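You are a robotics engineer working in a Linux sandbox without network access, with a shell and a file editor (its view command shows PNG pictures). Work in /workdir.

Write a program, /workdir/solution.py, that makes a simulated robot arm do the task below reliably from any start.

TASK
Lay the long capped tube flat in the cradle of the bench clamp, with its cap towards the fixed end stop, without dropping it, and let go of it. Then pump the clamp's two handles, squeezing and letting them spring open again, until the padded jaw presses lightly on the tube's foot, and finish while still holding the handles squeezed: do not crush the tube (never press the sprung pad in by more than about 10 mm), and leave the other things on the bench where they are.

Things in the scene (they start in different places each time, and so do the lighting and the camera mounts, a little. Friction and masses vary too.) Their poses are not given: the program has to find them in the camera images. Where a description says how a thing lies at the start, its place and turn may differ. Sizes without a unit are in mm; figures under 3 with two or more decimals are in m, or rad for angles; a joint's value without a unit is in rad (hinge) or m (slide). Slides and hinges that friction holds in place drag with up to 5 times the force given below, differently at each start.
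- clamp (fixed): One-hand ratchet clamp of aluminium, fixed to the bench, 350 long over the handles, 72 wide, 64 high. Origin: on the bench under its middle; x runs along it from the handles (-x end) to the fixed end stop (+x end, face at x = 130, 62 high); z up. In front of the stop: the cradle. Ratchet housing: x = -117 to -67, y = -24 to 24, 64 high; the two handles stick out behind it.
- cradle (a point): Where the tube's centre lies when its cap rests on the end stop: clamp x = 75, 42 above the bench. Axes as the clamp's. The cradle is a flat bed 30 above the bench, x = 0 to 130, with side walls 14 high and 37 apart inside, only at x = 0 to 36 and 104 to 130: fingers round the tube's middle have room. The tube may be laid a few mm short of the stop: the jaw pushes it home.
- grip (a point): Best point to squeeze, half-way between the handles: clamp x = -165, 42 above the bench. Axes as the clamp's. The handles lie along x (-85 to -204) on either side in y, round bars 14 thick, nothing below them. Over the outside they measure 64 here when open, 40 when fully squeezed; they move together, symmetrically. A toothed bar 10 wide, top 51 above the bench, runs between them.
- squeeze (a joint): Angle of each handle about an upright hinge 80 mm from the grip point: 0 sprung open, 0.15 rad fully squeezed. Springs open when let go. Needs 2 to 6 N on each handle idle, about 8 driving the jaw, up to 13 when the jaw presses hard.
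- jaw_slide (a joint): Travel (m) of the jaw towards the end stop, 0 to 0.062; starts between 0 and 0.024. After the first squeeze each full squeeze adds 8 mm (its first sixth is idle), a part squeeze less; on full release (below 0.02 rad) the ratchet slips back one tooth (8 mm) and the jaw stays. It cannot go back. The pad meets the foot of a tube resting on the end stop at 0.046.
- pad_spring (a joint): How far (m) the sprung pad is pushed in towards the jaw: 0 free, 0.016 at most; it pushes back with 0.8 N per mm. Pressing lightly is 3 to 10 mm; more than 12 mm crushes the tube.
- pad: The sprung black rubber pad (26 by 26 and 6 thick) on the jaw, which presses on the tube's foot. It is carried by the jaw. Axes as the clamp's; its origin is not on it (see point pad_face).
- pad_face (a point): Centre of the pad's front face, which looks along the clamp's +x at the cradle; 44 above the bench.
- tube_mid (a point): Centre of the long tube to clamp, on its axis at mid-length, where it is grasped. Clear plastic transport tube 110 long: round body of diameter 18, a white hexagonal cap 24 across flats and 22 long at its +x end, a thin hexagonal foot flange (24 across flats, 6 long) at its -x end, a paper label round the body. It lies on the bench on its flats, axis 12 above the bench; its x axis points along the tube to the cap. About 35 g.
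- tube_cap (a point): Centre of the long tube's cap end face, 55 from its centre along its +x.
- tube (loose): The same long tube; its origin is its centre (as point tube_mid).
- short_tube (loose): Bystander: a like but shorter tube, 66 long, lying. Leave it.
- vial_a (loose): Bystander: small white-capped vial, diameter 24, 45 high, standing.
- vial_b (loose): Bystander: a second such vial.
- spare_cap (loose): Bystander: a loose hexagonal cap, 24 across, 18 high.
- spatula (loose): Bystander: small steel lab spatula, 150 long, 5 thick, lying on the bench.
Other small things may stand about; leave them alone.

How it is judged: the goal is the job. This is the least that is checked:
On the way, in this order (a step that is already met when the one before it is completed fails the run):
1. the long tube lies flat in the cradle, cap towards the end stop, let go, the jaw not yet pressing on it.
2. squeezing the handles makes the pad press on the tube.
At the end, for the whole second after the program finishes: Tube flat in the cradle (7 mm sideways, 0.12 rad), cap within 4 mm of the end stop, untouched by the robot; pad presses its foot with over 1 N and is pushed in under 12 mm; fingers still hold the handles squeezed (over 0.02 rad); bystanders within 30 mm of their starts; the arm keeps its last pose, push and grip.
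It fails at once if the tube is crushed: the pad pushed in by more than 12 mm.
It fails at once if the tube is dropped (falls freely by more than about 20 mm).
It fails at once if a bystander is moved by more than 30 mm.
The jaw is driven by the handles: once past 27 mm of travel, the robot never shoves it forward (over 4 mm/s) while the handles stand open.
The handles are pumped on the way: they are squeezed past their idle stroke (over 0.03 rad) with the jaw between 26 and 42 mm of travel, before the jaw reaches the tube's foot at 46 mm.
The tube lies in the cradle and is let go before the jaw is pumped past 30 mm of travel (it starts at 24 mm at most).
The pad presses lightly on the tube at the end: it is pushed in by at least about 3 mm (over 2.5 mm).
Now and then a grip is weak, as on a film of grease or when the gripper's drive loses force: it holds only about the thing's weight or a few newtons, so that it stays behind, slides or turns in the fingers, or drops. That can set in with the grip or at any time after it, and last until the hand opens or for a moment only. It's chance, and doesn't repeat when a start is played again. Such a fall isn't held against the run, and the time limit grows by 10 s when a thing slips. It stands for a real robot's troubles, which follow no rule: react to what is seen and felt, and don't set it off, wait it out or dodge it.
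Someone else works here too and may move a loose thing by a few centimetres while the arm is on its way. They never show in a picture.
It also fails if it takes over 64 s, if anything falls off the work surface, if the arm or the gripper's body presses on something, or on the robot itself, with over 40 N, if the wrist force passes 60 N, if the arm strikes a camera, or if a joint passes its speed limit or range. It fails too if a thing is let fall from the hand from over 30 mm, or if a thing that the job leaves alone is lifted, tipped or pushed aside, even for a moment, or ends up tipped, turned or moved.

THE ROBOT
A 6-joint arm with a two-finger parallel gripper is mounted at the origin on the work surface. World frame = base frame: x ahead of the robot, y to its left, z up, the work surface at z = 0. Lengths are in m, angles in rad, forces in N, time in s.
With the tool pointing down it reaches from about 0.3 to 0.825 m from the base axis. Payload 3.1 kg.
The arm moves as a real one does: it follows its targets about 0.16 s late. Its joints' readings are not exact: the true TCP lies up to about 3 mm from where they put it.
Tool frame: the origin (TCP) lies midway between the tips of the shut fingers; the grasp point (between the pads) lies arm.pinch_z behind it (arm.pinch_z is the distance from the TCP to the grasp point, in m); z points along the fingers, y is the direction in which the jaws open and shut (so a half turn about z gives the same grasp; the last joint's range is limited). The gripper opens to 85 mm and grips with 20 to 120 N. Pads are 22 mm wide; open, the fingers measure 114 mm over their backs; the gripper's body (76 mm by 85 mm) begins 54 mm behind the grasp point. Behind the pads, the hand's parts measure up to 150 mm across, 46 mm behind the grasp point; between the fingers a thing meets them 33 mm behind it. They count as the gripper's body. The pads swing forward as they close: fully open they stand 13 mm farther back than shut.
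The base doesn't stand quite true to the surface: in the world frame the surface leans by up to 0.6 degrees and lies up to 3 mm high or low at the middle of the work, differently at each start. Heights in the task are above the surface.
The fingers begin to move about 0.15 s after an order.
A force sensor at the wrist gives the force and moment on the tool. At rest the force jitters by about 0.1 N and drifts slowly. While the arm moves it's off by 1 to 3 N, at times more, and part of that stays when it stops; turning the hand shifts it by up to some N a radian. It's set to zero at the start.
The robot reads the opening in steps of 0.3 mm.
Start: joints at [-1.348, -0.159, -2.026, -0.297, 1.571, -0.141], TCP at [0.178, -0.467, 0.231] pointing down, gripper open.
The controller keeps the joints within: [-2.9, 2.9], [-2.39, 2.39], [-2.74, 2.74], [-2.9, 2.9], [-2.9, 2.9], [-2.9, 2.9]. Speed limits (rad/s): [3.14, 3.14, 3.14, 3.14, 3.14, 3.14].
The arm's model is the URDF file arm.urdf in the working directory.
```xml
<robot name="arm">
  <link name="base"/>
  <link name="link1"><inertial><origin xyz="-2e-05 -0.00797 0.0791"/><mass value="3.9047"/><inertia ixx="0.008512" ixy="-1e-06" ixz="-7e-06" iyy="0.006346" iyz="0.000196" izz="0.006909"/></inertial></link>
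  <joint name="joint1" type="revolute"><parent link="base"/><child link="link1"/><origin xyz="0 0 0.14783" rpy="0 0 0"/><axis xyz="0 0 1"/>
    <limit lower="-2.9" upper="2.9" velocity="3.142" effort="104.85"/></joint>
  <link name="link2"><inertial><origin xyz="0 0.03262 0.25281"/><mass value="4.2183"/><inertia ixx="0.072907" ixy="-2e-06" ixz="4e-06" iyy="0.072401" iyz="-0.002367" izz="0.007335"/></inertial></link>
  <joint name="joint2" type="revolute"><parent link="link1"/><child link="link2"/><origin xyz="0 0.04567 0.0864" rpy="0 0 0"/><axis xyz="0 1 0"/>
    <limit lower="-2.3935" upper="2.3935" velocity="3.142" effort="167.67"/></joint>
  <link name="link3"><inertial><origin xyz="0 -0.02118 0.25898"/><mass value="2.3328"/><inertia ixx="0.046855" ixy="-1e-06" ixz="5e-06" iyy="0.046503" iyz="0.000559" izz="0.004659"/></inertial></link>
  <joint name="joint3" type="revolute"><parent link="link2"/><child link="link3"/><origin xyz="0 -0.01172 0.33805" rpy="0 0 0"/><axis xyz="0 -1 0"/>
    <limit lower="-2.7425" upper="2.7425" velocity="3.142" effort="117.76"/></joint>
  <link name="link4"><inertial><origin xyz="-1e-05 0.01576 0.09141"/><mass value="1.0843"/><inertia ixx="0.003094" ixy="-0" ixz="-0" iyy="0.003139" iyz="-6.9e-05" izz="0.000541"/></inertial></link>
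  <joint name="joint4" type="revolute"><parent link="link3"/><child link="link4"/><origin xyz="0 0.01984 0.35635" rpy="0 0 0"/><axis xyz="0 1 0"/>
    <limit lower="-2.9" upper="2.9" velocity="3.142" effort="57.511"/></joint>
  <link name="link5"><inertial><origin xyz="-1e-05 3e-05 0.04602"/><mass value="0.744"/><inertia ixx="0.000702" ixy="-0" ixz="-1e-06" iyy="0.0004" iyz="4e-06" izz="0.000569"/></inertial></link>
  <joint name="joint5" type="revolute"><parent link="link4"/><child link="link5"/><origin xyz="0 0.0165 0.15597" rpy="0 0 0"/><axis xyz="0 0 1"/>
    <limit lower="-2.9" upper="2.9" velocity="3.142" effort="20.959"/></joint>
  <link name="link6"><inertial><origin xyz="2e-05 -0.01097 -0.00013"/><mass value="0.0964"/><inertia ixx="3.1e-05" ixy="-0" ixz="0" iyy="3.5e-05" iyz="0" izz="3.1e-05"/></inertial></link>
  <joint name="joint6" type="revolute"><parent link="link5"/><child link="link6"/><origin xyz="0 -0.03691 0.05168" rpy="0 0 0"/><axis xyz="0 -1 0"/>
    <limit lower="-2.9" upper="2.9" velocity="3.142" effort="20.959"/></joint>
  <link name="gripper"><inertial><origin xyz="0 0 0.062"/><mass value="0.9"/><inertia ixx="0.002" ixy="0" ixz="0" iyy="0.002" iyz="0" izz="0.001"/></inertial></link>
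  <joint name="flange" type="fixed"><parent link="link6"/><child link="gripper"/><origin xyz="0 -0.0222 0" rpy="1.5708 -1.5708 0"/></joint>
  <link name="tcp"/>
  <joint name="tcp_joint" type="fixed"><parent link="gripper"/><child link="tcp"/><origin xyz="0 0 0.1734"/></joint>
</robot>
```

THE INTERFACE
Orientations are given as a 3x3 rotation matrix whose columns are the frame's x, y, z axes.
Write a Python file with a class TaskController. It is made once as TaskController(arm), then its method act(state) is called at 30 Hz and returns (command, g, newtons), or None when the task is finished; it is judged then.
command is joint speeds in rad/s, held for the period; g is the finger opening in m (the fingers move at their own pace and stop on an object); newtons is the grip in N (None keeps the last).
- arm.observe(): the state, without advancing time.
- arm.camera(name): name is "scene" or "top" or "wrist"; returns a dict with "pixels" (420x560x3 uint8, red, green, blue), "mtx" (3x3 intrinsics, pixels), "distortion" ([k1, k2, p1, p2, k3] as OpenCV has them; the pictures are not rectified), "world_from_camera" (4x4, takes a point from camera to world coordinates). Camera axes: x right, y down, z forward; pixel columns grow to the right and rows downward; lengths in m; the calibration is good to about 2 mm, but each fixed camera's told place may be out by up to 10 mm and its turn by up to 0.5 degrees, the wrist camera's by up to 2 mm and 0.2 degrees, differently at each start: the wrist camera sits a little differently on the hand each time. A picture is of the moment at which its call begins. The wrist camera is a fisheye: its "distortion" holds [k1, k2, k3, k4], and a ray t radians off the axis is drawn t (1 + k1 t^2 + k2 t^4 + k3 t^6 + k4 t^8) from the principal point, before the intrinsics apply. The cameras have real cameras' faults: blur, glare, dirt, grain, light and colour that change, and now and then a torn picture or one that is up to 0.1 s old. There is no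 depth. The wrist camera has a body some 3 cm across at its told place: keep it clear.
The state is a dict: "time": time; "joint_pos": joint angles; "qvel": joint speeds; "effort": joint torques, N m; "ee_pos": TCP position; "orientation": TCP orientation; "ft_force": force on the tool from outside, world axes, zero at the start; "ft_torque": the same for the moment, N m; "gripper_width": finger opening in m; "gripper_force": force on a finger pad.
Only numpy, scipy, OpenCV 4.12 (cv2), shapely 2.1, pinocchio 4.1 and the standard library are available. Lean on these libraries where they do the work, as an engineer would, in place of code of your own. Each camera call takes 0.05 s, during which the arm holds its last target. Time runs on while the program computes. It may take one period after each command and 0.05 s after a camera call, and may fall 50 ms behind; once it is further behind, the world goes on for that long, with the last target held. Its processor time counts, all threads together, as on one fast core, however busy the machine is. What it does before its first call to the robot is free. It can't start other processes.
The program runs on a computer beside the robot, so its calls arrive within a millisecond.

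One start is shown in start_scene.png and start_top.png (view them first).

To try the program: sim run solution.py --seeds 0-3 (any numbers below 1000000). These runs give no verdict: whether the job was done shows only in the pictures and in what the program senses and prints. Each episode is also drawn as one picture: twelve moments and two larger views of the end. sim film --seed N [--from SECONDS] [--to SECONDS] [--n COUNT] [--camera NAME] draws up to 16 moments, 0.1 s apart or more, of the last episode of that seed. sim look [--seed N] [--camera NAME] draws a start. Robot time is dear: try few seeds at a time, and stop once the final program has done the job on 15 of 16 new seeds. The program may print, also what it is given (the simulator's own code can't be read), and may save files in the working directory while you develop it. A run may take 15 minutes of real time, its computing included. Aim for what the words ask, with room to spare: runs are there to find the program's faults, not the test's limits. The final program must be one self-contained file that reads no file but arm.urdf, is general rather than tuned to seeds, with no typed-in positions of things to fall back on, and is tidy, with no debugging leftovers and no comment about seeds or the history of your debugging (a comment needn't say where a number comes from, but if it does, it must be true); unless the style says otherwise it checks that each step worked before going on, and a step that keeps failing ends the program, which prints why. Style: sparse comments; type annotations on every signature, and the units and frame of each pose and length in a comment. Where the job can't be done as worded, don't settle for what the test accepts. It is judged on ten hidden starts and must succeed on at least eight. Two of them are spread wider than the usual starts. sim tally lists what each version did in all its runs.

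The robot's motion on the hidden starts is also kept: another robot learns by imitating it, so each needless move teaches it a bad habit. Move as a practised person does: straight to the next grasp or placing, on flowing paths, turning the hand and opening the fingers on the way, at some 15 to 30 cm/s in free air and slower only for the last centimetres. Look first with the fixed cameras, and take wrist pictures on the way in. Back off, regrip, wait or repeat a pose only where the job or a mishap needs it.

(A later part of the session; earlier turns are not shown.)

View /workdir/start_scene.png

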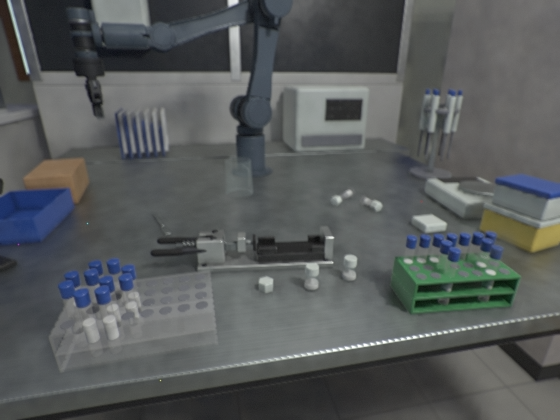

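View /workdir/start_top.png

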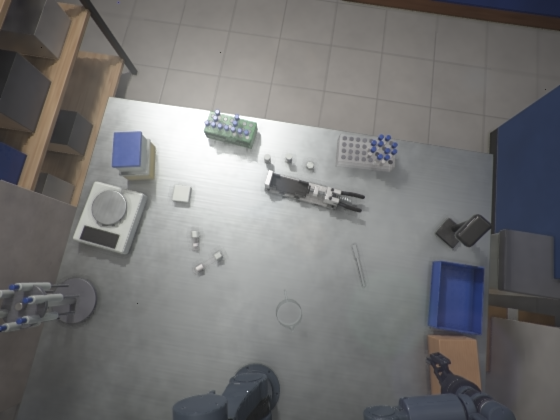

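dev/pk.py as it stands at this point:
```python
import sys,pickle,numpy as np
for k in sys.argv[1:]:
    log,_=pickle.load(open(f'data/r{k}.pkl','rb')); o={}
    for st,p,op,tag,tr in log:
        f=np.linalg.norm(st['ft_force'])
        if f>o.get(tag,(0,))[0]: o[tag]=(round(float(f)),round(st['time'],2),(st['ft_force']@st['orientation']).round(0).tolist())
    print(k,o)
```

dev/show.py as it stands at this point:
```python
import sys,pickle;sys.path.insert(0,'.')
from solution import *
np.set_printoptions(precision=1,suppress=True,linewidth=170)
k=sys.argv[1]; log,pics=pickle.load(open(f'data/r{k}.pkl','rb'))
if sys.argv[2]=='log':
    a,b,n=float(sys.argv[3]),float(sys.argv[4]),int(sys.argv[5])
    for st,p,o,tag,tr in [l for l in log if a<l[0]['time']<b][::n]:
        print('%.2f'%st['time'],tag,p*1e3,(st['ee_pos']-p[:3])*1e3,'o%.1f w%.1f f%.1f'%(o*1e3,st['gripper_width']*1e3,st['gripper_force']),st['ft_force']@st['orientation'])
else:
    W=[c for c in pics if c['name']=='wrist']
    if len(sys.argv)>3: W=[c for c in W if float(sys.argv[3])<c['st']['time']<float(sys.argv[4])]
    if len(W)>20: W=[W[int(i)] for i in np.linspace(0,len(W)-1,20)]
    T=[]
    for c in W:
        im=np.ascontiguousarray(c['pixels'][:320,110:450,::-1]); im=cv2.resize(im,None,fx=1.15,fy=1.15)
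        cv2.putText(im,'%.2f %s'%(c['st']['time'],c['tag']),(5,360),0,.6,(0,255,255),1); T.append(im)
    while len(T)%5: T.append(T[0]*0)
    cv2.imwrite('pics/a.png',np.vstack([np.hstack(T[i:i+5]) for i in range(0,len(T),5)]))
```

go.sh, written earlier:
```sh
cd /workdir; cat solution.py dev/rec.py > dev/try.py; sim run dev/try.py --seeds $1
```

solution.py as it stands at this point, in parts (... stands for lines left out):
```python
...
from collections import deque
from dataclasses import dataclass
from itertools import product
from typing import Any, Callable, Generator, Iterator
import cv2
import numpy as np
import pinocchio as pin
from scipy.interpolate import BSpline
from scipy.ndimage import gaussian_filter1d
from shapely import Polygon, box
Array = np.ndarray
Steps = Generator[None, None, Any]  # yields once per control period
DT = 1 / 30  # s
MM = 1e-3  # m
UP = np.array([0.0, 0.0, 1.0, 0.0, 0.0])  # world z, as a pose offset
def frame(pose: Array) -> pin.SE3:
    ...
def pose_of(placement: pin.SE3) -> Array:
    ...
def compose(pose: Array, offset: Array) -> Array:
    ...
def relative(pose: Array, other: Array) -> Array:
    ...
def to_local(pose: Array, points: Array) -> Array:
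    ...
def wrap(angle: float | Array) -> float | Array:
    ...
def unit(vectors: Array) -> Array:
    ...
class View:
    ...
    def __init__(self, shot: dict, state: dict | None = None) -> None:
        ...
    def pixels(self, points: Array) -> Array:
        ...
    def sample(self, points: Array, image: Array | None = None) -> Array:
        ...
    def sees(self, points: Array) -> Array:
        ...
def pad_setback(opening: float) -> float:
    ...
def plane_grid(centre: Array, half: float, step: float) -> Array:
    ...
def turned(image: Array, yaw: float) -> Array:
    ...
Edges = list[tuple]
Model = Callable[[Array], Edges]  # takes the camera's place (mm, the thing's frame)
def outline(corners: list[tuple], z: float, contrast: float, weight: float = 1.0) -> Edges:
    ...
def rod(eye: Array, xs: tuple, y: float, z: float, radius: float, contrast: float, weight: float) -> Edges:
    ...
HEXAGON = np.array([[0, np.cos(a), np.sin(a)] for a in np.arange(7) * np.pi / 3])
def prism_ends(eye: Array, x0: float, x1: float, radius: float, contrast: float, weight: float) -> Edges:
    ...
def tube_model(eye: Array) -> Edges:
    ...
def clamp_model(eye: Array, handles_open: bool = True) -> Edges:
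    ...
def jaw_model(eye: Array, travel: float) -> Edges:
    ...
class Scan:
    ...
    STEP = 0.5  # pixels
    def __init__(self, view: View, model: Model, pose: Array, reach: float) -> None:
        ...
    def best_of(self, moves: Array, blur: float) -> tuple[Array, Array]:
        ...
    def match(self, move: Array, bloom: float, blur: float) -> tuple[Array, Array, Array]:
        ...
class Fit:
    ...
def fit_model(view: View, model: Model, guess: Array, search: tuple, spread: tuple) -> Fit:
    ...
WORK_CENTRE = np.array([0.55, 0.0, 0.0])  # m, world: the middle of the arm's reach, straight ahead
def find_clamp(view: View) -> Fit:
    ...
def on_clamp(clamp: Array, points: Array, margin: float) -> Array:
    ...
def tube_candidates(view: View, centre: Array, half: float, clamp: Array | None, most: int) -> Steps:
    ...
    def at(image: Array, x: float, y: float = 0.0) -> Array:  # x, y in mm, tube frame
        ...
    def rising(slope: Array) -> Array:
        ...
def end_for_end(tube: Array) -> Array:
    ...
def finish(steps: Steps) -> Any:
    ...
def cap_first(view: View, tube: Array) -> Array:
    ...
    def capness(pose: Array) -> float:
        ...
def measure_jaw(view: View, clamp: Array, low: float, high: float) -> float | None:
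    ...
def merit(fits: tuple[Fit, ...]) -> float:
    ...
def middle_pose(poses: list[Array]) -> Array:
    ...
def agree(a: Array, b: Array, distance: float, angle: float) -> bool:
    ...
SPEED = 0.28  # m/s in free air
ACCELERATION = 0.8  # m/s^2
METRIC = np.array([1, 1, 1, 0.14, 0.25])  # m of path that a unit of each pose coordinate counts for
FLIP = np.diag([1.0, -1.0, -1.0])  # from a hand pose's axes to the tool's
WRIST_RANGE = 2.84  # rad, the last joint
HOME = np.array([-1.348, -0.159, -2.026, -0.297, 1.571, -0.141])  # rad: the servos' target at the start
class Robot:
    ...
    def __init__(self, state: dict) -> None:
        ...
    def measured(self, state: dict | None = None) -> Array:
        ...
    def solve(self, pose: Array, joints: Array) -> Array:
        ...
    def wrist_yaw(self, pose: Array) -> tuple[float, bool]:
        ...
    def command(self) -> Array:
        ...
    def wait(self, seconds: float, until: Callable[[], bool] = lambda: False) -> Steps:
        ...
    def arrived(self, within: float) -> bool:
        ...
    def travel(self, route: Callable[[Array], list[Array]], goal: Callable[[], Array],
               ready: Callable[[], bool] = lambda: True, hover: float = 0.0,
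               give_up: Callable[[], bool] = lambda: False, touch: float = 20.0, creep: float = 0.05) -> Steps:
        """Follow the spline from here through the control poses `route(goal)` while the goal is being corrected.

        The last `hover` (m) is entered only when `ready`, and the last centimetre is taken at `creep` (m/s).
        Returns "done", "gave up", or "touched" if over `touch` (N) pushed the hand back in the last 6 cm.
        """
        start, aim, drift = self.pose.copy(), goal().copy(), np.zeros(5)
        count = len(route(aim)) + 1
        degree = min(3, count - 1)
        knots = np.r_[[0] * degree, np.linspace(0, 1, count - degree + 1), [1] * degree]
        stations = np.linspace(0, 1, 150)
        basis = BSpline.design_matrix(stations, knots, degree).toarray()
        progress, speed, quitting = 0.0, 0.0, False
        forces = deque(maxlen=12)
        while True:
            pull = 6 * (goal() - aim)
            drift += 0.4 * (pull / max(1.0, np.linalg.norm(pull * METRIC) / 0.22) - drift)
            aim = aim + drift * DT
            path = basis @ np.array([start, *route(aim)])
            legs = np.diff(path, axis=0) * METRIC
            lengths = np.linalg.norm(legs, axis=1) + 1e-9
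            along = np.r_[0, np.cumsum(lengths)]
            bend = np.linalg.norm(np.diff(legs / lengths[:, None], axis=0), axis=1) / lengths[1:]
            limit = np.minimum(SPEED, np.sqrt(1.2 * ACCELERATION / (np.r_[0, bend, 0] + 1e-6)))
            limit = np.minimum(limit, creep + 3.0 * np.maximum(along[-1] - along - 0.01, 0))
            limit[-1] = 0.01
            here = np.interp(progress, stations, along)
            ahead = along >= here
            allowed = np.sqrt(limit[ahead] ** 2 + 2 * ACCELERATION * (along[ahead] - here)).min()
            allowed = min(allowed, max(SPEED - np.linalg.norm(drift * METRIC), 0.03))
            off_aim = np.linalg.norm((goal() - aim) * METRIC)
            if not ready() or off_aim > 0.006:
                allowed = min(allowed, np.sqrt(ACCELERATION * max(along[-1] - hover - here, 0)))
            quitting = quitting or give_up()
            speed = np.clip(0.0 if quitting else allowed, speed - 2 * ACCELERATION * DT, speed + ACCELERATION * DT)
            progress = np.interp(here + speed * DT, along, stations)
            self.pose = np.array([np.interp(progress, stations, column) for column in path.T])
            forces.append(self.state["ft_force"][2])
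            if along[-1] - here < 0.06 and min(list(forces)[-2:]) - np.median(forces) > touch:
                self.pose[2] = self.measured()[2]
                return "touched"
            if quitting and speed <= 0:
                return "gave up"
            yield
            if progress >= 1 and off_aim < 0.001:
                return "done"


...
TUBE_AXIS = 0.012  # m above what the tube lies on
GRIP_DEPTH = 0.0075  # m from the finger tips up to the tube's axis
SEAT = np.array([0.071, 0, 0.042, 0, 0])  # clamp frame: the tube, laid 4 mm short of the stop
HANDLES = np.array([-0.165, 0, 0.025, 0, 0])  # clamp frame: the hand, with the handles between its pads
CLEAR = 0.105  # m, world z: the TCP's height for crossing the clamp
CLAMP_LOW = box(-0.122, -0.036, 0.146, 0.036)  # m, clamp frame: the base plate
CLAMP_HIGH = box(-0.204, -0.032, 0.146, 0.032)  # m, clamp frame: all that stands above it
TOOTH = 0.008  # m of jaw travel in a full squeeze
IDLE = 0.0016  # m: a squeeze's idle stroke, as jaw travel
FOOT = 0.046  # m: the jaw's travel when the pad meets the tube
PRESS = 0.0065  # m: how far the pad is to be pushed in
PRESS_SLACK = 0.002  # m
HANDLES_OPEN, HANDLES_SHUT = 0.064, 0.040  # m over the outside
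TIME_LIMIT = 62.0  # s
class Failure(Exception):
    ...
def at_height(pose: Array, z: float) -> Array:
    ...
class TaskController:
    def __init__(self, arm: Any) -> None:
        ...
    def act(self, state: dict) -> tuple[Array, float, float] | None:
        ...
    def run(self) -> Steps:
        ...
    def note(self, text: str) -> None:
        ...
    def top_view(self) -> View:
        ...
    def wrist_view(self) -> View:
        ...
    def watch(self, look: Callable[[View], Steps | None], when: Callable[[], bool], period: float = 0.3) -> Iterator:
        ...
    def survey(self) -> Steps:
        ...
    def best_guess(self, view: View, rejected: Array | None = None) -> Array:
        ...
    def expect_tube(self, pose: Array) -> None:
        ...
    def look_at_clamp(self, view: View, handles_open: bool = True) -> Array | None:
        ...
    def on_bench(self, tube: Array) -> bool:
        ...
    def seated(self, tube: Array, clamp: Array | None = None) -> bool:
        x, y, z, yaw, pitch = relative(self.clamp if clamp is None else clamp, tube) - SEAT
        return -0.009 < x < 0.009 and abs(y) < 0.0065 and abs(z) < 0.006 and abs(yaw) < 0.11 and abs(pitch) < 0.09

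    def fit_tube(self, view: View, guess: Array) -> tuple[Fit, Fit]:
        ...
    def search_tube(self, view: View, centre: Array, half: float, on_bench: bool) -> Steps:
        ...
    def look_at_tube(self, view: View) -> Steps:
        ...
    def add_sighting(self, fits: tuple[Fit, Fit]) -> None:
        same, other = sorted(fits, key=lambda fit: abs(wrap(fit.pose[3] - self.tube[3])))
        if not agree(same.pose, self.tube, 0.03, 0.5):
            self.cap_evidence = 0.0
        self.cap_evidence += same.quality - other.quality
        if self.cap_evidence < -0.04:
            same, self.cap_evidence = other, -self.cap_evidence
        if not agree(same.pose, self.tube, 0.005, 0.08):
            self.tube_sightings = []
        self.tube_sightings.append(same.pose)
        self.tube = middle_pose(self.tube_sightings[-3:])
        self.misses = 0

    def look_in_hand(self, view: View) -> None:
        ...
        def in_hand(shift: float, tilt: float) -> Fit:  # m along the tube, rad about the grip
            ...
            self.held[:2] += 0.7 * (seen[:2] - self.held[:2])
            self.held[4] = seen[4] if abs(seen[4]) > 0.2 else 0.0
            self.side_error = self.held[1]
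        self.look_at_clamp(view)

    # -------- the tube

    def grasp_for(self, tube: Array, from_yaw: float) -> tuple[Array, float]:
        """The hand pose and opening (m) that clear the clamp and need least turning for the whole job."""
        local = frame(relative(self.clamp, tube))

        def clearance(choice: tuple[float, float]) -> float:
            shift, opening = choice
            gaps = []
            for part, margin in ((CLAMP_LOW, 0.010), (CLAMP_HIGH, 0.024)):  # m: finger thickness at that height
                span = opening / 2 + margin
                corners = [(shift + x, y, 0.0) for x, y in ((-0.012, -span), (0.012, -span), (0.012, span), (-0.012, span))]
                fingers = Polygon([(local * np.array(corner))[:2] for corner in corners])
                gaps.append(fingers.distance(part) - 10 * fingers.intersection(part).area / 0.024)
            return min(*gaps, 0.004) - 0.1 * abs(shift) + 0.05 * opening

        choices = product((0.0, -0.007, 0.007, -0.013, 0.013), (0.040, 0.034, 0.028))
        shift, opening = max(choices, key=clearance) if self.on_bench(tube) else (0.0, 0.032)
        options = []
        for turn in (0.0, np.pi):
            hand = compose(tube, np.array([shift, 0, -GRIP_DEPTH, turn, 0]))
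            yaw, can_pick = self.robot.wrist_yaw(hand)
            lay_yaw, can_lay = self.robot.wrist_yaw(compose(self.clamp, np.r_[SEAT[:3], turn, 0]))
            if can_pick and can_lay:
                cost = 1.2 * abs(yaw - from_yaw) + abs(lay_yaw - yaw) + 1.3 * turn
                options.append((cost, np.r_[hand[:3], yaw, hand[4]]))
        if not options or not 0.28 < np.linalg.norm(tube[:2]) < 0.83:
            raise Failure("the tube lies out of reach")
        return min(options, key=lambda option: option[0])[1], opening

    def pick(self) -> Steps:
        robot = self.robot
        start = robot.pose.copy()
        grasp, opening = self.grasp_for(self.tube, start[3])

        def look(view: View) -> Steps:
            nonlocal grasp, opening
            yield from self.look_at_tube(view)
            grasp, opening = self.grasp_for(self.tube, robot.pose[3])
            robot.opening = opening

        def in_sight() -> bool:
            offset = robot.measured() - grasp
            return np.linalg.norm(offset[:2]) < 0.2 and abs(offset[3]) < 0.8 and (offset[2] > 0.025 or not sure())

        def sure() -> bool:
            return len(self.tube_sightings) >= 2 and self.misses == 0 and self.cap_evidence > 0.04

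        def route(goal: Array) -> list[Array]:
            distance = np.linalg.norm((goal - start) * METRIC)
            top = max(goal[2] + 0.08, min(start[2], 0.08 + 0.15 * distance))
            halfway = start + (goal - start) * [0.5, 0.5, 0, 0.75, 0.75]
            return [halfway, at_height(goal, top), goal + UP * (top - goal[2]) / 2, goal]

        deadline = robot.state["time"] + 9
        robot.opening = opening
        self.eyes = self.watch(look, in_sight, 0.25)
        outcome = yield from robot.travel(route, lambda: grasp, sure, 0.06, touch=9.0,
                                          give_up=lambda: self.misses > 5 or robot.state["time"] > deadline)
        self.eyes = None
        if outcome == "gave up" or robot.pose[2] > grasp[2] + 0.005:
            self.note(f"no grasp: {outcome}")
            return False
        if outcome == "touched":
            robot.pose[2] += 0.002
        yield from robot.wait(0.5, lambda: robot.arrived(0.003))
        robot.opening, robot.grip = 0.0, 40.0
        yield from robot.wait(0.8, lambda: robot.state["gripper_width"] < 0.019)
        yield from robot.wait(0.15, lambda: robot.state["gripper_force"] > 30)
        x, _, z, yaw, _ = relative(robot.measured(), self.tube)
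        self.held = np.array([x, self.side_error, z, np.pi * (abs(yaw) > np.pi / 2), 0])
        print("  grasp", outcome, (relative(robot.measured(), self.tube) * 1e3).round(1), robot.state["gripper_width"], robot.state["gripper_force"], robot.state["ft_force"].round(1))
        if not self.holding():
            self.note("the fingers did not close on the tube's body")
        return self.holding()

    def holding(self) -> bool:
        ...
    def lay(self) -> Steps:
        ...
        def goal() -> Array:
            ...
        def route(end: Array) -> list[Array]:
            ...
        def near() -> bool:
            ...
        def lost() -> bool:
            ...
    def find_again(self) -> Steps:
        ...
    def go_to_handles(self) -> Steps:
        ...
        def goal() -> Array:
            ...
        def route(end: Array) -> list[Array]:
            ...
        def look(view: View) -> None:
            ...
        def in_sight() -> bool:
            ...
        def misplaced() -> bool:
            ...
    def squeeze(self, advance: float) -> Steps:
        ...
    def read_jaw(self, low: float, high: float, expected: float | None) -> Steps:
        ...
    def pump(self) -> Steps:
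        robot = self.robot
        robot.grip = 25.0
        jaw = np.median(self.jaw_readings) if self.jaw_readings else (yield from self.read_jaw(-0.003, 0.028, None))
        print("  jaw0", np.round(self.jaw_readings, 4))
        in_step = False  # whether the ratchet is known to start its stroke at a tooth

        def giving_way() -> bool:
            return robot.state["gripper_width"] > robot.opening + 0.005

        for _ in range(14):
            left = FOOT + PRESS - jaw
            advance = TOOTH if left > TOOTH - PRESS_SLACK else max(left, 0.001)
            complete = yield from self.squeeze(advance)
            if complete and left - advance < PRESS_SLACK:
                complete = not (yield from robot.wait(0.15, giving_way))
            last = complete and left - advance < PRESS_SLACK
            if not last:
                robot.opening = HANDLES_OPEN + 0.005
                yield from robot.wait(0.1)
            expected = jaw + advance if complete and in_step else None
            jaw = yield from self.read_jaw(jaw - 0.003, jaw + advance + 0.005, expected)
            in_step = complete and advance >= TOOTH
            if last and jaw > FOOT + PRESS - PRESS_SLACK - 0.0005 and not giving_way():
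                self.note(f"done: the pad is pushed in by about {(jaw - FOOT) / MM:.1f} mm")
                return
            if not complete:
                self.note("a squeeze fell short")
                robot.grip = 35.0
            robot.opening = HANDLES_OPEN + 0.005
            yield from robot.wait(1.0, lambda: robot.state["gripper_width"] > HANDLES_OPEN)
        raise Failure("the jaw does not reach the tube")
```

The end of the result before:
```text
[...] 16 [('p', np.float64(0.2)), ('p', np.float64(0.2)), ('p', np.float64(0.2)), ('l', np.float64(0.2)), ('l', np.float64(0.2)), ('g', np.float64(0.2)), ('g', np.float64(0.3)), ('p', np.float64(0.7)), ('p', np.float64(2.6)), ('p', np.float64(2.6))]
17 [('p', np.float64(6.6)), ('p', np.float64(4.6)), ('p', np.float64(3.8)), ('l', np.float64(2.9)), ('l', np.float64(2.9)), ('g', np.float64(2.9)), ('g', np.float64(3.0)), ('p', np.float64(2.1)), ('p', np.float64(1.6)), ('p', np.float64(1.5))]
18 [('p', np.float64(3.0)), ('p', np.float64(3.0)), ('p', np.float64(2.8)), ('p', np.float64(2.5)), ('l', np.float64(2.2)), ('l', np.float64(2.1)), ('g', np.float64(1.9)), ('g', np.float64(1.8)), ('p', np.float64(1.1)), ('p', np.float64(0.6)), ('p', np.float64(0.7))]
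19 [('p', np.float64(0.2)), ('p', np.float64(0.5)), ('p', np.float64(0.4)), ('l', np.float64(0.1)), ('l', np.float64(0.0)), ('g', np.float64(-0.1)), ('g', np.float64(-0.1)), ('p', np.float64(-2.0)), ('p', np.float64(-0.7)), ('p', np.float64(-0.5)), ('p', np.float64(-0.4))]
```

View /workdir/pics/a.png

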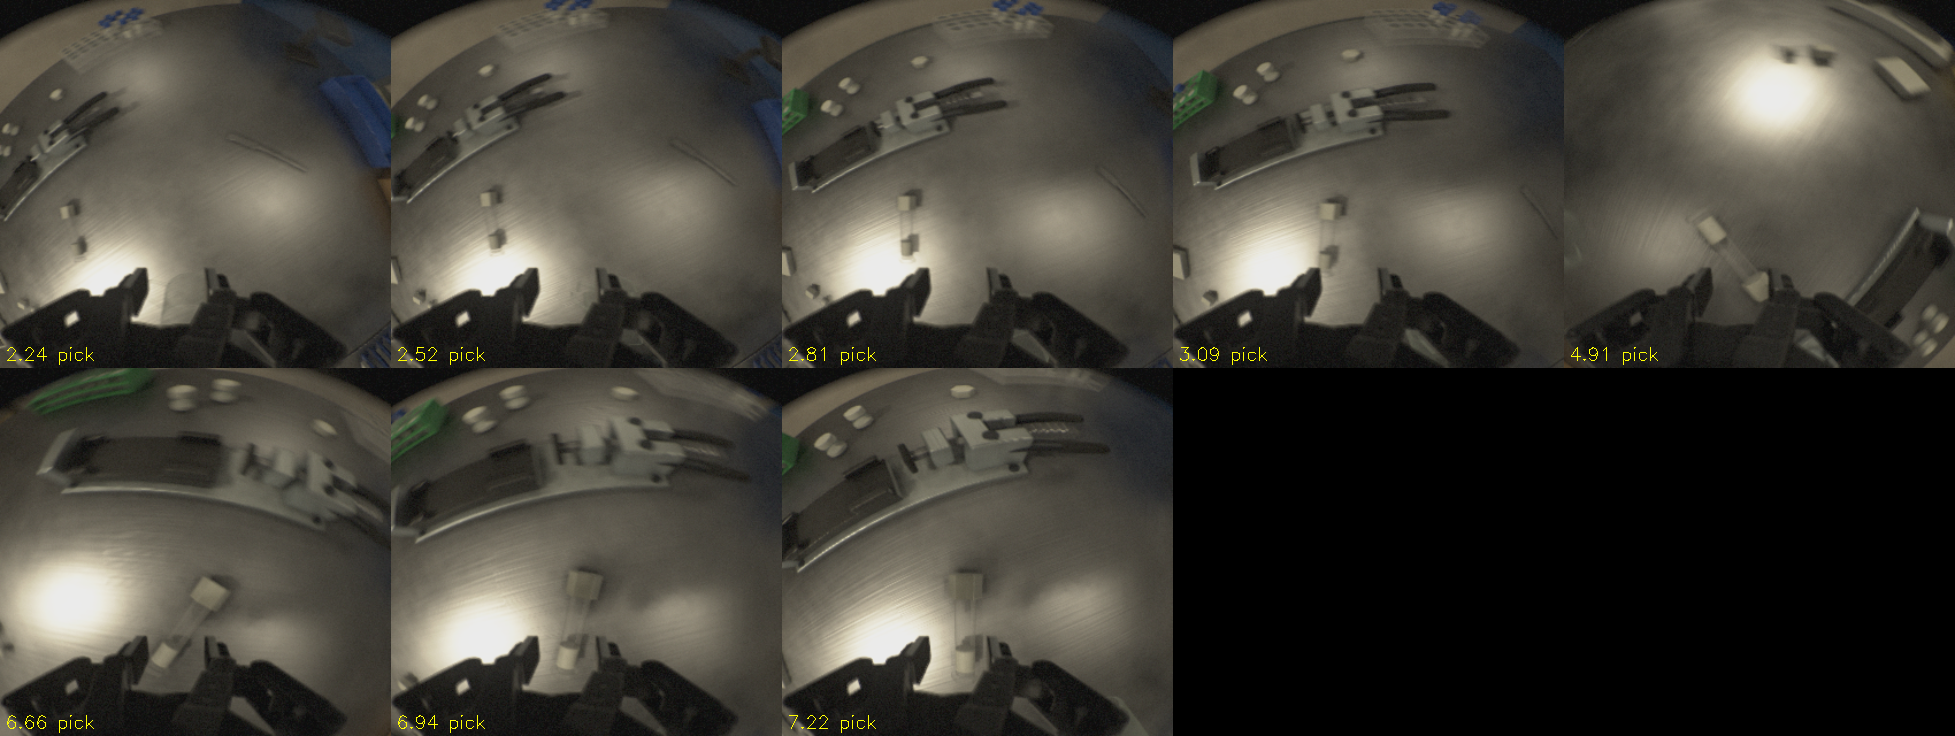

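```bash
cd /workdir; python3 - <<'E'
exec(open('dev/ed.py').read())
rep("creep + 3.5 * np.maximum(along[-1] - along - 0.007, 0))\n            limit[-1] = 0.01\n","creep + 4.5 * np.maximum(along[-1] - along - 0.007, 0))\n")
rep("allowed = min(allowed, max(SPEED","allowed = min(allowed, np.interp(here, along, limit), max(SPEED")
rep("hand[2] - 0.001, yaw","hand[2], yaw")
rep("touch=3.0, creep=0.02, within=0.002","touch=2.5, creep=0.022, within=0.002")
rep("goal()[2] + 0.008","goal()[2] + 0.012")
rep("self.cap_evidence += same.quality - other.quality","self.cap_evidence = 0.5 * self.cap_evidence + same.quality - other.quality")
rep("self.cap_evidence < -0.04","self.cap_evidence < -0.02")
rep("def grasp_for(self, tube: Array, from_yaw: float) -> tuple[Array, float]:","def grasp_for(self, tube: Array, from_yaw: float, reluctance: float) -> tuple[Array, float]:")
rep('''need least turning for the whole job."""''','''need least turning for the whole job.

        Turning away from `from_yaw` (rad) before the grasp counts `reluctance` times as much as turning later.
        """''')
rep("cost = 1.2 * abs","cost = reluctance * abs")
rep("self.grasp_for(self.tube, start[3])","self.grasp_for(self.tube, start[3], 1.2)")
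rep("self.grasp_for(self.tube, robot.pose[3])","self.grasp_for(self.tube, grasp[3], 3.0)")
rep("abs(z) < 0.006 and abs(yaw)","abs(z) < 0.009 and abs(yaw)")
rep("self.read_jaw(jaw - 0.003, jaw","self.read_jaw(jaw - (0.003 if in_step else 0.007), jaw")
rep("np.median(self.jaw_readings) if","np.median(self.jaw_readings[-3:]) if")
save()
E
sh dev/go.sh 20-29 | grep -v -e "  jaw [0-9]" -e drawn -e "  held" -e "  look"; python3 dev/pk.py `seq 20 29`
```

```text
seed 20: ran (16.07 s, 0.48 s of it while the program computed)
  peaks (forces smoothed over 0.04 s; joint_speed as a share of its limit): {'wrist_N': 25.14, 'joint_speed': 0.56}; upsets: ['tube was moved 26 mm at 2.0 s']
  printed:
      grasp done [ 0.  -0.3  7.6  0.3 -0.3] 0.016219 39.61722493171692 [ 0.8 -1.   0.5]
      lay done [71.   0.2 43.2  0.2 -0.5]
      seat [71.3  0.1 43.2  0.2 -6.4] 0.89 0.61 1.0
      jaw0 [0.013  0.0112 0.0114]
     14.7 s: done: the pad is pushed in by about 7.4 mm
    rec 22 clamp [ 652.  -90.    1. 1583.    1.]
seed 21: ran (14.29 s, 0.46 s of it while the program computed)
  peaks (forces smoothed over 0.04 s; joint_speed as a share of its limit): {'wrist_N': 32.08, 'joint_speed': 0.5}
  printed:
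      grasp done [-0.3  0.1  7.7  0.7  0.4] 0.016219 39.48836624622345 [-0.9  0.1  0.7]
      lay done [70.6  0.1 43.6 -0.2 -0.1]
      seat [70.6 -1.  42.3  5.2  3.2] 0.86 0.59 1.0
      jaw0 [0.0178 0.0162]
     12.9 s: done: the pad is pushed in by about 8.0 mm
    rec 20 clamp [ 650.   -1.   -0. 1414.    1.]
seed 22: ran (15.43 s, 0.43 s of it while the program computed)
  peaks (forces smoothed over 0.04 s; joint_speed as a share of its limit): {'wrist_N': 28.96, 'joint_speed': 0.59}
  printed:
      grasp done [ 0.3  0.1  7.7 -0.4 -0.1] 0.016219 39.676973819732666 [-0.9 -0.1  0.7]
      lay done [70.8 -1.1 43.5 -0.5  0.4]
      seat [ 71.   -0.3  41.9  -3.6 -18.3] 0.82 0.58 1.0
      jaw0 [0.0152 0.0118 0.0108]
     14.1 s: done: the pad is pushed in by about 7.6 mm
    rec 21 clamp [ 694.   91.   -5. 1641.    0.]
seed 23: ran (14.37 s, 0.36 s of it while the program computed)
  peaks (forces smoothed over 0.04 s; joint_speed as a share of its limit): {'wrist_N': 30.45, 'joint_speed': 0.34}; upsets: ['tube was moved 27 mm at 2.6 s']
  printed:
      grasp done [-0.1 -0.   7.8 -0.2 -0.2] 0.016219 39.69080328941345 [-2.6 -0.1 -0.1]
      lay done [70.9  0.3 43.1 -0.  -0. ]
      seat [70.1  0.6 39.9 -7.1  1.6] 0.83 0.56 1.0
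      jaw0 [0.0222]
     13.0 s: done: the pad is pushed in by about 7.1 mm
    rec 23 clamp [ 669.  -65.    3. 1420.    1.]
seed 24: ran (15.36 s, 0.36 s of it while the program computed)
  peaks (forces smoothed over 0.04 s; joint_speed as a share of its limit): {'wrist_N': 25.62, 'joint_speed': 0.55}; upsets: ['tube was moved 35 mm at 2.2 s']
  printed:
      grasp done [ 0.1 -0.2  7.7 -0.3 -0.1] 0.016550000000000002 39.31819796562195 [-1.1  0.5  0.4]
      lay done [70.8  0.2 43.7  0.5  0.1]
      seat [70.7 -0.2 47.8 -2.1 25.4] 0.83 0.54 1.0
      jaw0 [0.0134 0.0178]
     14.0 s: done: the pad is pushed in by about 8.4 mm
    rec 24 clamp [ 681.  -43.   -2. 1578.   -2.]
seed 25: ran (15.8 s, 0.63 s of it while the program computed)
  peaks (forces smoothed over 0.04 s; joint_speed as a share of its limit): {'wrist_N': 30.26, 'joint_speed': 0.45}
  printed:
      grasp done [ 0.1  0.7  7.7  0.3 -0.2] 0.016550000000000002 39.370447397232056 [-1.4 -0.3  0.7]
      lay done [70.7 -0.3 43.9 -0.5 -0.3]
      seat [ 72.3   0.1  45.7 -11.1 -21.7] 0.86 0.58 1.0
      jaw0 [0.0024 0.0012 0.0016]
     14.4 s: done: the pad is pushed in by about 7.6 mm
    rec 26 clamp [ 678.   11.   -2. 1527.    0.]
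seed 26: ran (16.37 s, 0.44 s of it while the program computed)
  peaks (forces smoothed over 0.04 s; joint_speed as a share of its limit): {'wrist_N': 25.59, 'joint_speed': 0.43}
  printed:
      grasp done [0.  0.2 7.7 0.9 0.2] 0.016219 39.73611831665039 [-1.  -0.   0.5]
      lay gave up [   -3.8   163.1    83.3 -1485.      1.9]
      5.0 s: the tube slipped from the fingers
      again [508.5  12.6   9.3 145.6  -0. ] 0.69 0.43 1.0
      grasp done [-0.1  0.1  7.6 -0.2  0.5] 0.016219 39.674134254455566 [-1.3 -0.3  0.2]
      lay done [70.8 -0.4 43.9  0.1  0.2]
      seat [69.9  0.2 42.9  8.3 68.2] 0.83 0.58 1.0
      jaw0 [0.0228 0.0206 0.0232]
     15.0 s: done: the pad is pushed in by about 7.0 mm
    rec 27 clamp [ 681.   31.   -4. 1657.    1.]
seed 27: ran (13.43 s, 0.4 s of it while the program computed)
  peaks (forces smoothed over 0.04 s; joint_speed as a share of its limit): {'wrist_N': 32.09, 'joint_speed': 0.38}; upsets: ['tube was moved 32 mm at 2.2 s']
  printed:
      grasp done [-0.4  0.3  7.7 -1.  -0.1] 0.016550000000000002 38.975590467453 [-0.3  1.   0.7]
      lay done [70.8  0.2 43.4  0.2  0.2]
      seat [ 72.7  -0.4  43.8  -0.2 -26.2] 0.88 0.58 1.0
      jaw0 [0.0264 0.0236 0.0228]
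     12.1 s: done: the pad is pushed in by about 8.1 mm
    rec 25 clamp [ 508.  111.   -0. 1507.   -1.]
seed 28: ran (16.08 s, 0.47 s of it while the program computed)
  peaks (forces smoothed over 0.04 s; joint_speed as a share of its limit): {'wrist_N': 34.76, 'joint_speed': 0.55}
  printed:
      grasp done [-1.  -1.9  5.2 -4.4  4.9] 0.016550000000000002 40.31923752108696 [ 1.1  1.5 11.2]
      lay done [70.6 -0.2 43.7 -0.1  0.4]
      seat [71.7 -0.7 42.7 -4.8 -5.3] 0.88 0.52 1.0
      jaw0 [0.0022 0.0016]
     14.7 s: done: the pad is pushed in by about 7.3 mm
    rec 28 clamp [ 673.  128.    1. 1390.   -1.]
seed 29: ran (14.93 s, 0.38 s of it while the program computed)
  peaks (forces smoothed over 0.04 s; joint_speed as a share of its limit): {'wrist_N': 31.44, 'joint_speed': 0.27}
  printed:
      grasp done [-0.4 -0.1  7.9 -0.6  0.2] 0.016219 39.504902958869934 [-3.5 -1.3  0.8]
      lay done [70.7  1.4 42.9  0.  -0.2]
      seat [71.1 -1.1 42.4  2.8 34.3] 0.82 0.56 1.0
      jaw0 [0.0266 0.02   0.0046]
     13.6 s: done: the pad is pushed in by about 7.2 mm
    rec 29 clamp [ 627.   92.   -0. 1484.    1.]
10 run
20 {'pick': (8, 2.92, [-6.0, -6.0, 2.0]), 'lay': (12, 7.39, [-2.0, -7.0, -10.0]), 'go_to_handles': (8, 8.46, [-8.0, -0.0, 0.0]), 'pump': (37, 9.89, [-0.0, -28.0, -24.0])}
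21 {'pick': (11, 3.33, [-9.0, 6.0, 2.0]), 'lay': (4, 4.67, [-1.0, -0.0, -4.0]), 'go_to_handles': (4, 9.25, [3.0, 1.0, 0.0]), 'pump': (29, 11.07, [2.0, -21.0, -21.0])}
22 {'pick': (3, 2.27, [-2.0, -2.0, -1.0]), 'lay': (8, 8.35, [-2.0, -4.0, -6.0]), 'go_to_handles': (9, 10.12, [-8.0, -2.0, 1.0]), 'pump': (26, 10.95, [5.0, -15.0, -21.0])}
23 {'pick': (4, 2.38, [-1.0, -4.0, 1.0]), 'lay': (6, 5.58, [6.0, -3.0, -0.0]), 'go_to_handles': (9, 8.09, [9.0, -2.0, 0.0]), 'pump': (32, 12.82, [4.0, -19.0, -25.0])}
24 {'pick': (8, 0.78, [-0.0, 8.0, 0.0]), 'lay': (3, 4.66, [-1.0, -1.0, -2.0]), 'go_to_handles': (3, 9.88, [1.0, 2.0, 1.0]), 'pump': (29, 13.81, [3.0, -15.0, -24.0])}
25 {'pick': (5, 4.38, [2.0, -3.0, -4.0]), 'lay': (7, 7.18, [-0.0, -4.0, -5.0]), 'go_to_handles': (3, 8.03, [3.0, -0.0, -2.0]), 'pump': (35, 11.2, [1.0, -21.0, -28.0])}
26 {'pick': (4, 0.98, [-0.0, 4.0, 0.0]), 'lay': (3, 4.73, [1.0, -0.0, -3.0]), 'go_to_handles': (3, 9.13, [-3.0, -1.0, 1.0]), 'pump': (32, 9.97, [-0.0, -23.0, -23.0])}
27 {'pick': (3, 3.29, [2.0, -1.0, 3.0]), 'lay': (4, 4.49, [2.0, 0.0, -3.0]), 'find_again': (1, 5.22, [0.0, 0.0, 1.0]), 'go_to_handles': (2, 11.74, [1.0, 2.0, -1.0]), 'pump': (27, 12.72, [1.0, -17.0, -21.0])}
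28 {'pick': (14, 4.75, [-0.0, -2.0, -14.0]), 'lay': (17, 4.88, [-2.0, -1.0, -17.0]), 'go_to_handles': (5, 9.45, [-5.0, -0.0, -0.0]), 'pump': (37, 10.98, [-3.0, -26.0, -26.0])}
29 {'pick': (4, 2.73, [-2.0, -3.0, 1.0]), 'lay': (6, 5.33, [-2.0, -4.0, 3.0]), 'go_to_handles': (4, 8.83, [-3.0, -2.0, -2.0]), 'pump': (35, 9.82, [-5.0, -25.0, -23.0])}
```

```bash
cd /workdir; python3 dev/show.py 27 log 4.2 6.6 2 | cut -c1-150; sim film --seed 26 --from 4.2 --to 7.2 --n 12 --camera wrist; cat > dev/jaw.py <<'E'
import sys,pickle,glob;sys.path.insert(0,'.')
from solution import *
from scipy.signal import find_peaks
from multiprocessing import Pool
def ev(k):
    log,pics=pickle.load(open(f'data/r{k}.pkl','rb')); o=[]
    for c in pics:
        if c['tag']!='pump': continue
        v=View(c,c['st']); f=fit_model(v,lambda e:clamp_model(e,False),np.r_[c['clamp'][:4],0],(.008,.008,0,.016,0),(.02,.02,.005,.1,.003))
        S=[];J=[]
        for mid in range(0,70,10):
            sc=Scan(v,lambda e:jaw_model(e,mid),f.pose,12); sh=np.arange(-.005,.005,.0002); S+=list(sc.best_of(sh[:,None]*np.r_[frame(f.pose).rotation[:,0],0,0],.8)[1]); J+=list(mid+sh*1e3)
        S=np.array(S);J=np.array(J); b=S.argmax(); S2=np.where(abs(J-J[b])>3.5,S,0)
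        o.append('%.1f:%.2f/%+.0f:%.2f%s'%(J[b],S[b],J[S2.argmax()]-J[b],S2.max(),'' if f.quality>.6 else ' Q%.2f'%f.quality))
    return f'{k} '+' '.join(o)
if __name__=='__main__':
    for r in Pool(4).map(ev,range(2,len(glob.glob('data/r*.pkl')))): print(r)
E
OMP_NUM_THREADS=1 python3 dev/jaw.py
```

```text
4.22 pick [513.9  16.4   2.2 138.4  -0.4] [-0.3  0.7  0.3] o0.0 w40.1 f0.0 [-0.1 -0.2  0.4]
4.29 pick [513.9  16.4   2.2 138.4  -0.4] [-0.3  0.1 -0.1] o0.0 w38.7 f0.0 [ 0.2 -0.1  0.2]
4.36 pick [513.9  16.4   2.2 138.4  -0.4] [-0.2 -0.1 -0. ] o0.0 w29.1 f0.0 [-0.2 -0.2 -0.3]
4.42 pick [513.9  16.4   2.2 138.4  -0.4] [-0.2 -0.2  0. ] o0.0 w19.2 f0.3 [ 0.1 -0.6  0.1]
4.49 lay [513.9  16.4   4.9 138.4  -0.4] [ 0.  -0.3 -2.5] o0.0 w16.2 f40.0 [ 2.   0.  -3.4]
4.56 lay [513.9  16.4  11.1 138.4  -0.4] [ 0.  -0.3 -8.7] o0.0 w16.2 f39.5 [ 0.2 -0.1 -0.5]
4.62 lay [514.   16.4  20.9 138.7  -0.4] [ -0.5  -0.3 -18.4] o0.0 w16.2 f39.4 [ 0.1 -0.1  0.9]
4.69 lay [514.1  16.5  34.2 140.2  -0.4] [ -1.8  -0.5 -28.5] o0.0 w16.2 f39.4 [-0.7 -0.8  1.8]
4.76 lay [514.7  16.8  51.1 146.1  -0.4] [ -2.8  -1.1 -37.5] o0.0 w17.9 f3.8 [-0.1 -0.2  1.1]
4.83 lay [516.6  17.7  69.4 163.9  -0.4] [ -5.9  -2.3 -45.4] o0.0 w17.9 f1.8 [-0.4 -0.2  1.2]
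4.89 lay [520.1  19.3  84.  196.8  -0.4] [ -9.6  -4.2 -46.1] o0.0 w11.9 f0.0 [-1.5  0.1  1.7]
4.96 lay [523.   20.7  91.1 224.6  -0.4] [ -9.7  -5.7 -35.8] o0.0 w1.3 f0.0 [-1.3  0.  -0.5]
5.03 lay [523.7  21.1  93.2 230.9  -0.4] [ -6.1  -5.4 -21.2] o36.0 w0.0 f0.0 [-0.4  0.2 -0.8]
5.09 find_again [523.7  21.1  97.7 230.9  -0.3] [ -2.7  -4.  -14.1] o36.0 w0.0 f0.0 [ 0.5  0.5 -0.9]
5.16 find_again [523.7  21.1 105.2 230.9  -0.3] [ -1.7  -2.8 -16. ] o36.0 w0.0 f0.0 [ 0.7 -0.5 -0.2]
5.22 find_again [523.7  21.1 109.9 230.9  -0. ] [ -2.3  -2.  -17.3] o36.0 w6.0 f0.0 [0.2 0.1 1.2]
5.29 find_again [523.7  21.1 110.  230.9   0. ] [ -1.8  -1.1 -11.6] o36.0 w15.9 f0.0 [-0.3  0.1  0.4]
5.36 find_again [523.7  21.1 110.  230.9   0. ] [-0.4 -0.6 -5.2] o36.0 w25.8 f0.0 [-0.1  0.2 -0.4]
5.42 find_again [523.7  21.1 110.  230.9   0. ] [ 0.3 -0.2 -1.5] o36.0 w35.1 f0.0 [-0.1 -0.3 -0.5]
5.49 find_again [523.7  21.1 110.  230.9   0. ] [ 0.1 -0.  -0.4] o36.0 w36.1 f0.0 [-0.2 -0.  -0.3]
5.56 find_again [523.7  21.1 110.  230.9   0. ] [-0.2  0.  -0.4] o36.0 w36.1 f0.0 [-0.3 -0.  -0. ]
5.67 find_again [523.7  21.1 110.  230.9   0. ] [-0.3  0.  -0.5] o36.0 w36.1 f0.0 [-0.1 -0.3  0. ]
5.74 find_again [523.7  21.1 110.  230.9   0. ] [-0.3  0.  -0.5] o36.0 w36.1 f0.0 [-0.3 -0.2 -0. ]
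5.81 find_again [523.1  20.8 110.  226.3  -0. ] [ 0.2  0.3 -0.5] o40.0 w36.1 f0.0 [ 0.  -0.2  0. ]
5.92 pick [520.4  19.2 109.5 204.4  -0. ] [ 3.   1.9 -0. ] o40.0 w36.1 f0.0 [-0.  -0.3  0.3]
5.99 pick [516.   16.8 106.3 174.7  -0. ] [7.5 4.3 3.9] o40.0 w39.1 f0.0 [-0.1 -0.2  0.2]
6.06 pick [512.9  15.   99.8 158.2  -0. ] [10.5  5.9 12.3] o40.0 w40.1 f0.0 [ 0.9  0.1 -1.3]
6.12 pick [510.7  13.7  89.  150.5  -0.1] [ 9.1  6.3 20.5] o40.0 w40.1 f0.0 [ 0.1 -0.2  0.3]
6.24 pick [509.5  13.   74.4 146.7  -0.1] [ 4.1  3.8 26.8] o40.0 w40.1 f0.0 [-0.4 -0.5 -0.3]
6.31 pick [509.   12.8  56.5 144.9  -0.1] [ 3.5  2.2 38.1] o40.0 w40.1 f0.0 [ 0.2 -0.3 -1.7]
6.38 pick [508.8  12.7  40.8 144.2  -0.1] [ 2.3  1.1 41.5] o40.0 w40.1 f0.0 [ 0.4 -0.3 -1.3]
6.49 pick [508.8  12.7  28.9 144.   -0.1] [ 0.   0.5 26.1] o40.0 w40.1 f0.0 [ 0.3 -0.2  1.3]
6.56 pick [508.8  12.7  20.2 144.1  -0.1] [ 0.2  0.1 24.6] o40.0 w40.1 f0.0 [ 0.1 -0.5 -0.5]
picture: /workdir/pics/part_0_26.png
2 22.2:1.00/+30:0.53 22.2:1.00/+30:0.54 29.8:0.91/+30:0.56 38.2:0.89/-32:0.35 46.2:0.86/-40:0.41 53.4:0.91/-38:0.39
3 21.8:0.85/-14:0.49 21.8:0.87/-14:0.55 29.4:0.86/-16:0.52 37.6:0.65/-17:0.49 44.8:0.77/-18:0.45 52.8:0.79/-12:0.41
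4 5.8:0.74/+32:0.57 5.8:0.79/+32:0.55 14.0:0.82/+30:0.43 22.0:0.94/+29:0.39 29.8:0.94/+29:0.44 38.0:0.92/-28:0.38 45.6:0.92/-35:0.32 53.6:0.94/-44:0.45
5 13.4:0.85/+26:0.50 13.4:0.82/+28:0.57 21.8:0.77/+26:0.41 29.8:0.86/+26:0.39 38.2:0.77/-32:0.43 45.4:0.80/-33:0.38 54.2:0.63/-30:0.33
6 29.4:0.66/+30:0.53 29.8:0.54/+29:0.44 38.2:0.56/-17:0.43 44.8:0.60/-38:0.44 52.8:0.69/-19:0.43
7 29.4:0.67/-16:0.49 29.4:0.71/-16:0.44 37.6:0.59/-17:0.53 45.6:0.65/-18:0.46 53.4:0.77/-37:0.47
8 13.8:0.87/+38:0.42 13.8:0.90/+18:0.50 21.8:0.87/+27:0.34 29.8:0.83/+25:0.60 37.6:0.77/+19:0.43 46.0:0.70/-34:0.47 53.6:0.74/-44:0.45
9 21.8:0.97/+30:0.50 21.8:0.91/+30:0.60 29.4:0.94/+30:0.48 37.6:0.89/-16:0.52 45.4:0.88/-17:0.46 53.4:0.88/-37:0.44
10 22.2:0.88/+38:0.36 22.2:0.92/+26:0.41 29.8:0.92/+30:0.52 38.2:0.91/-31:0.46 46.2:0.74/-32:0.38 54.0:0.84/-36:0.44
11 13.4:0.72/+30:0.46 13.6:0.73/+30:0.40 21.8:0.63/+30:0.49 29.4:0.67/-16:0.50 37.6:0.49/-17:0.43 44.4:0.56/-18:0.52 52.8:0.69/-20:0.40
12 21.8:0.92/+26:0.40 21.8:0.89/-14:0.41 29.8:0.77/+25:0.42 38.2:0.77/+14:0.44 46.2:0.65/-18:0.48 54.0:0.75/-36:0.53
13 5.6:0.94/+32:0.54 5.8:0.94/+32:0.61 13.8:0.91/+31:0.51 22.2:0.91/+30:0.52 29.8:0.94/-16:0.53 37.6:0.87/-16:0.49 45.4:0.76/-17:0.49 53.6:0.70/-37:0.53
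14 13.8:0.63/+37:0.55 12.8:0.66/-12:0.57 20.8:0.70/-13:0.59 29.4:0.62/-16:0.56 37.8:0.60/-18:0.48 45.4:0.56/-19:0.52 53.2:0.63/-13:0.48
15 21.2:0.83/+37:0.54 21.8:0.78/+30:0.50 29.4:0.79/-15:0.42 37.0:0.71/-31:0.35 40.4:0.76/-32:0.48 39.8:0.70/-28:0.40 44.8:0.73/-34:0.45 44.8:0.61/-32:0.38 44.8:0.68/-47:0.50 44.8:0.74/-32:0.40 53.4:0.73/-43:0.41
16 21.2:0.63/-13:0.60 22.4:0.63/-14:0.54 29.8:0.68/+29:0.51 38.4:0.62/-18:0.55 44.8:0.68/-17:0.57 52.8:0.77/-12:0.53
17 29.8:0.65/+31:0.41 29.8:0.73/+31:0.54 38.2:0.57/-33:0.52 46.2:0.58/-32:0.42 54.0:0.54/-37:0.37 54.0:0.65/-37:0.41
18 14.2:0.90/+30:0.40 13.8:0.88/+30:0.47 22.0:0.91/+31:0.40 29.8:0.91/+30:0.52 38.2:0.90/-32:0.37 46.2:0.89/-33:0.30 54.0:0.93/-20:0.33
19 14.0:0.60/-13:0.48 12.8:0.68/-12:0.54 21.2:0.72/-13:0.70 28.8:0.79/-14:0.48 37.8:0.61/-14:0.55 46.0:0.58/-13:0.47 52.8:0.71/-12:0.52
20 21.8:0.85/+37:0.43 22.2:0.89/+26:0.42 29.8:0.66/+25:0.54 38.2:0.81/-29:0.38 45.4:0.77/-35:0.56 53.6:0.68/-37:0.41
21 22.2:0.89/+29:0.43 21.8:0.89/+20:0.48 29.8:0.86/+26:0.52 38.2:0.77/-28:0.55 44.8:0.65/-31:0.38 53.4:0.82/-20:0.39
22 13.4:0.78/+46:0.45 13.4:0.69/+44:0.53 21.8:0.67/+30:0.48 29.4:0.66/+30:0.51 37.6:0.54/-18:0.43 44.4:0.69/-18:0.44 53.4:0.68/-21:0.44
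23 21.8:0.93/+25:0.47 21.8:0.93/+25:0.44 29.8:0.90/+29:0.52 37.6:0.80/-17:0.40 44.8:0.75/-35:0.31 53.0:0.85/-37:0.50
24 22.8:0.69/+31:0.47 22.6:0.84/+31:0.47 30.4:0.81/+30:0.48 38.6:0.83/-32:0.42 46.8:0.64/-35:0.35 54.0:0.75/-49:0.35
25 29.8:0.92/+26:0.43 30.4:0.89/+26:0.40 38.4:0.86/-31:0.35 46.2:0.90/+14:0.30 54.2:0.92/-37:0.48
26 5.6:0.89/+59:0.43 5.8:0.96/+58:0.50 13.8:0.84/+45:0.44 21.8:0.87/-14:0.46 29.8:0.88/+31:0.55 38.0:0.82/-26:0.36 45.4:0.77/-50:0.38 53.4:0.74/-37:0.50
27 29.8:0.59/+30:0.53 28.8:0.68/+30:0.54 37.0:0.66/-17:0.38 44.4:0.67/-35:0.40 52.8:0.73/-20:0.37
28 5.6:0.86/+38:0.46 5.6:0.92/+31:0.43 13.8:0.71/+39:0.56 21.2:0.76/+32:0.40 28.8:0.60/+36:0.42 37.6:0.68/-16:0.36 44.8:0.60/-33:0.47 53.4:0.74/-20:0.37
29 13.8:0.88/+29:0.58 13.8:0.93/+29:0.48 21.6:0.93/+29:0.52 29.4:0.96/+28:0.40 37.4:0.83/-32:0.51 44.8:0.86/-33:0.40 53.0:0.96/-21:0.38
```

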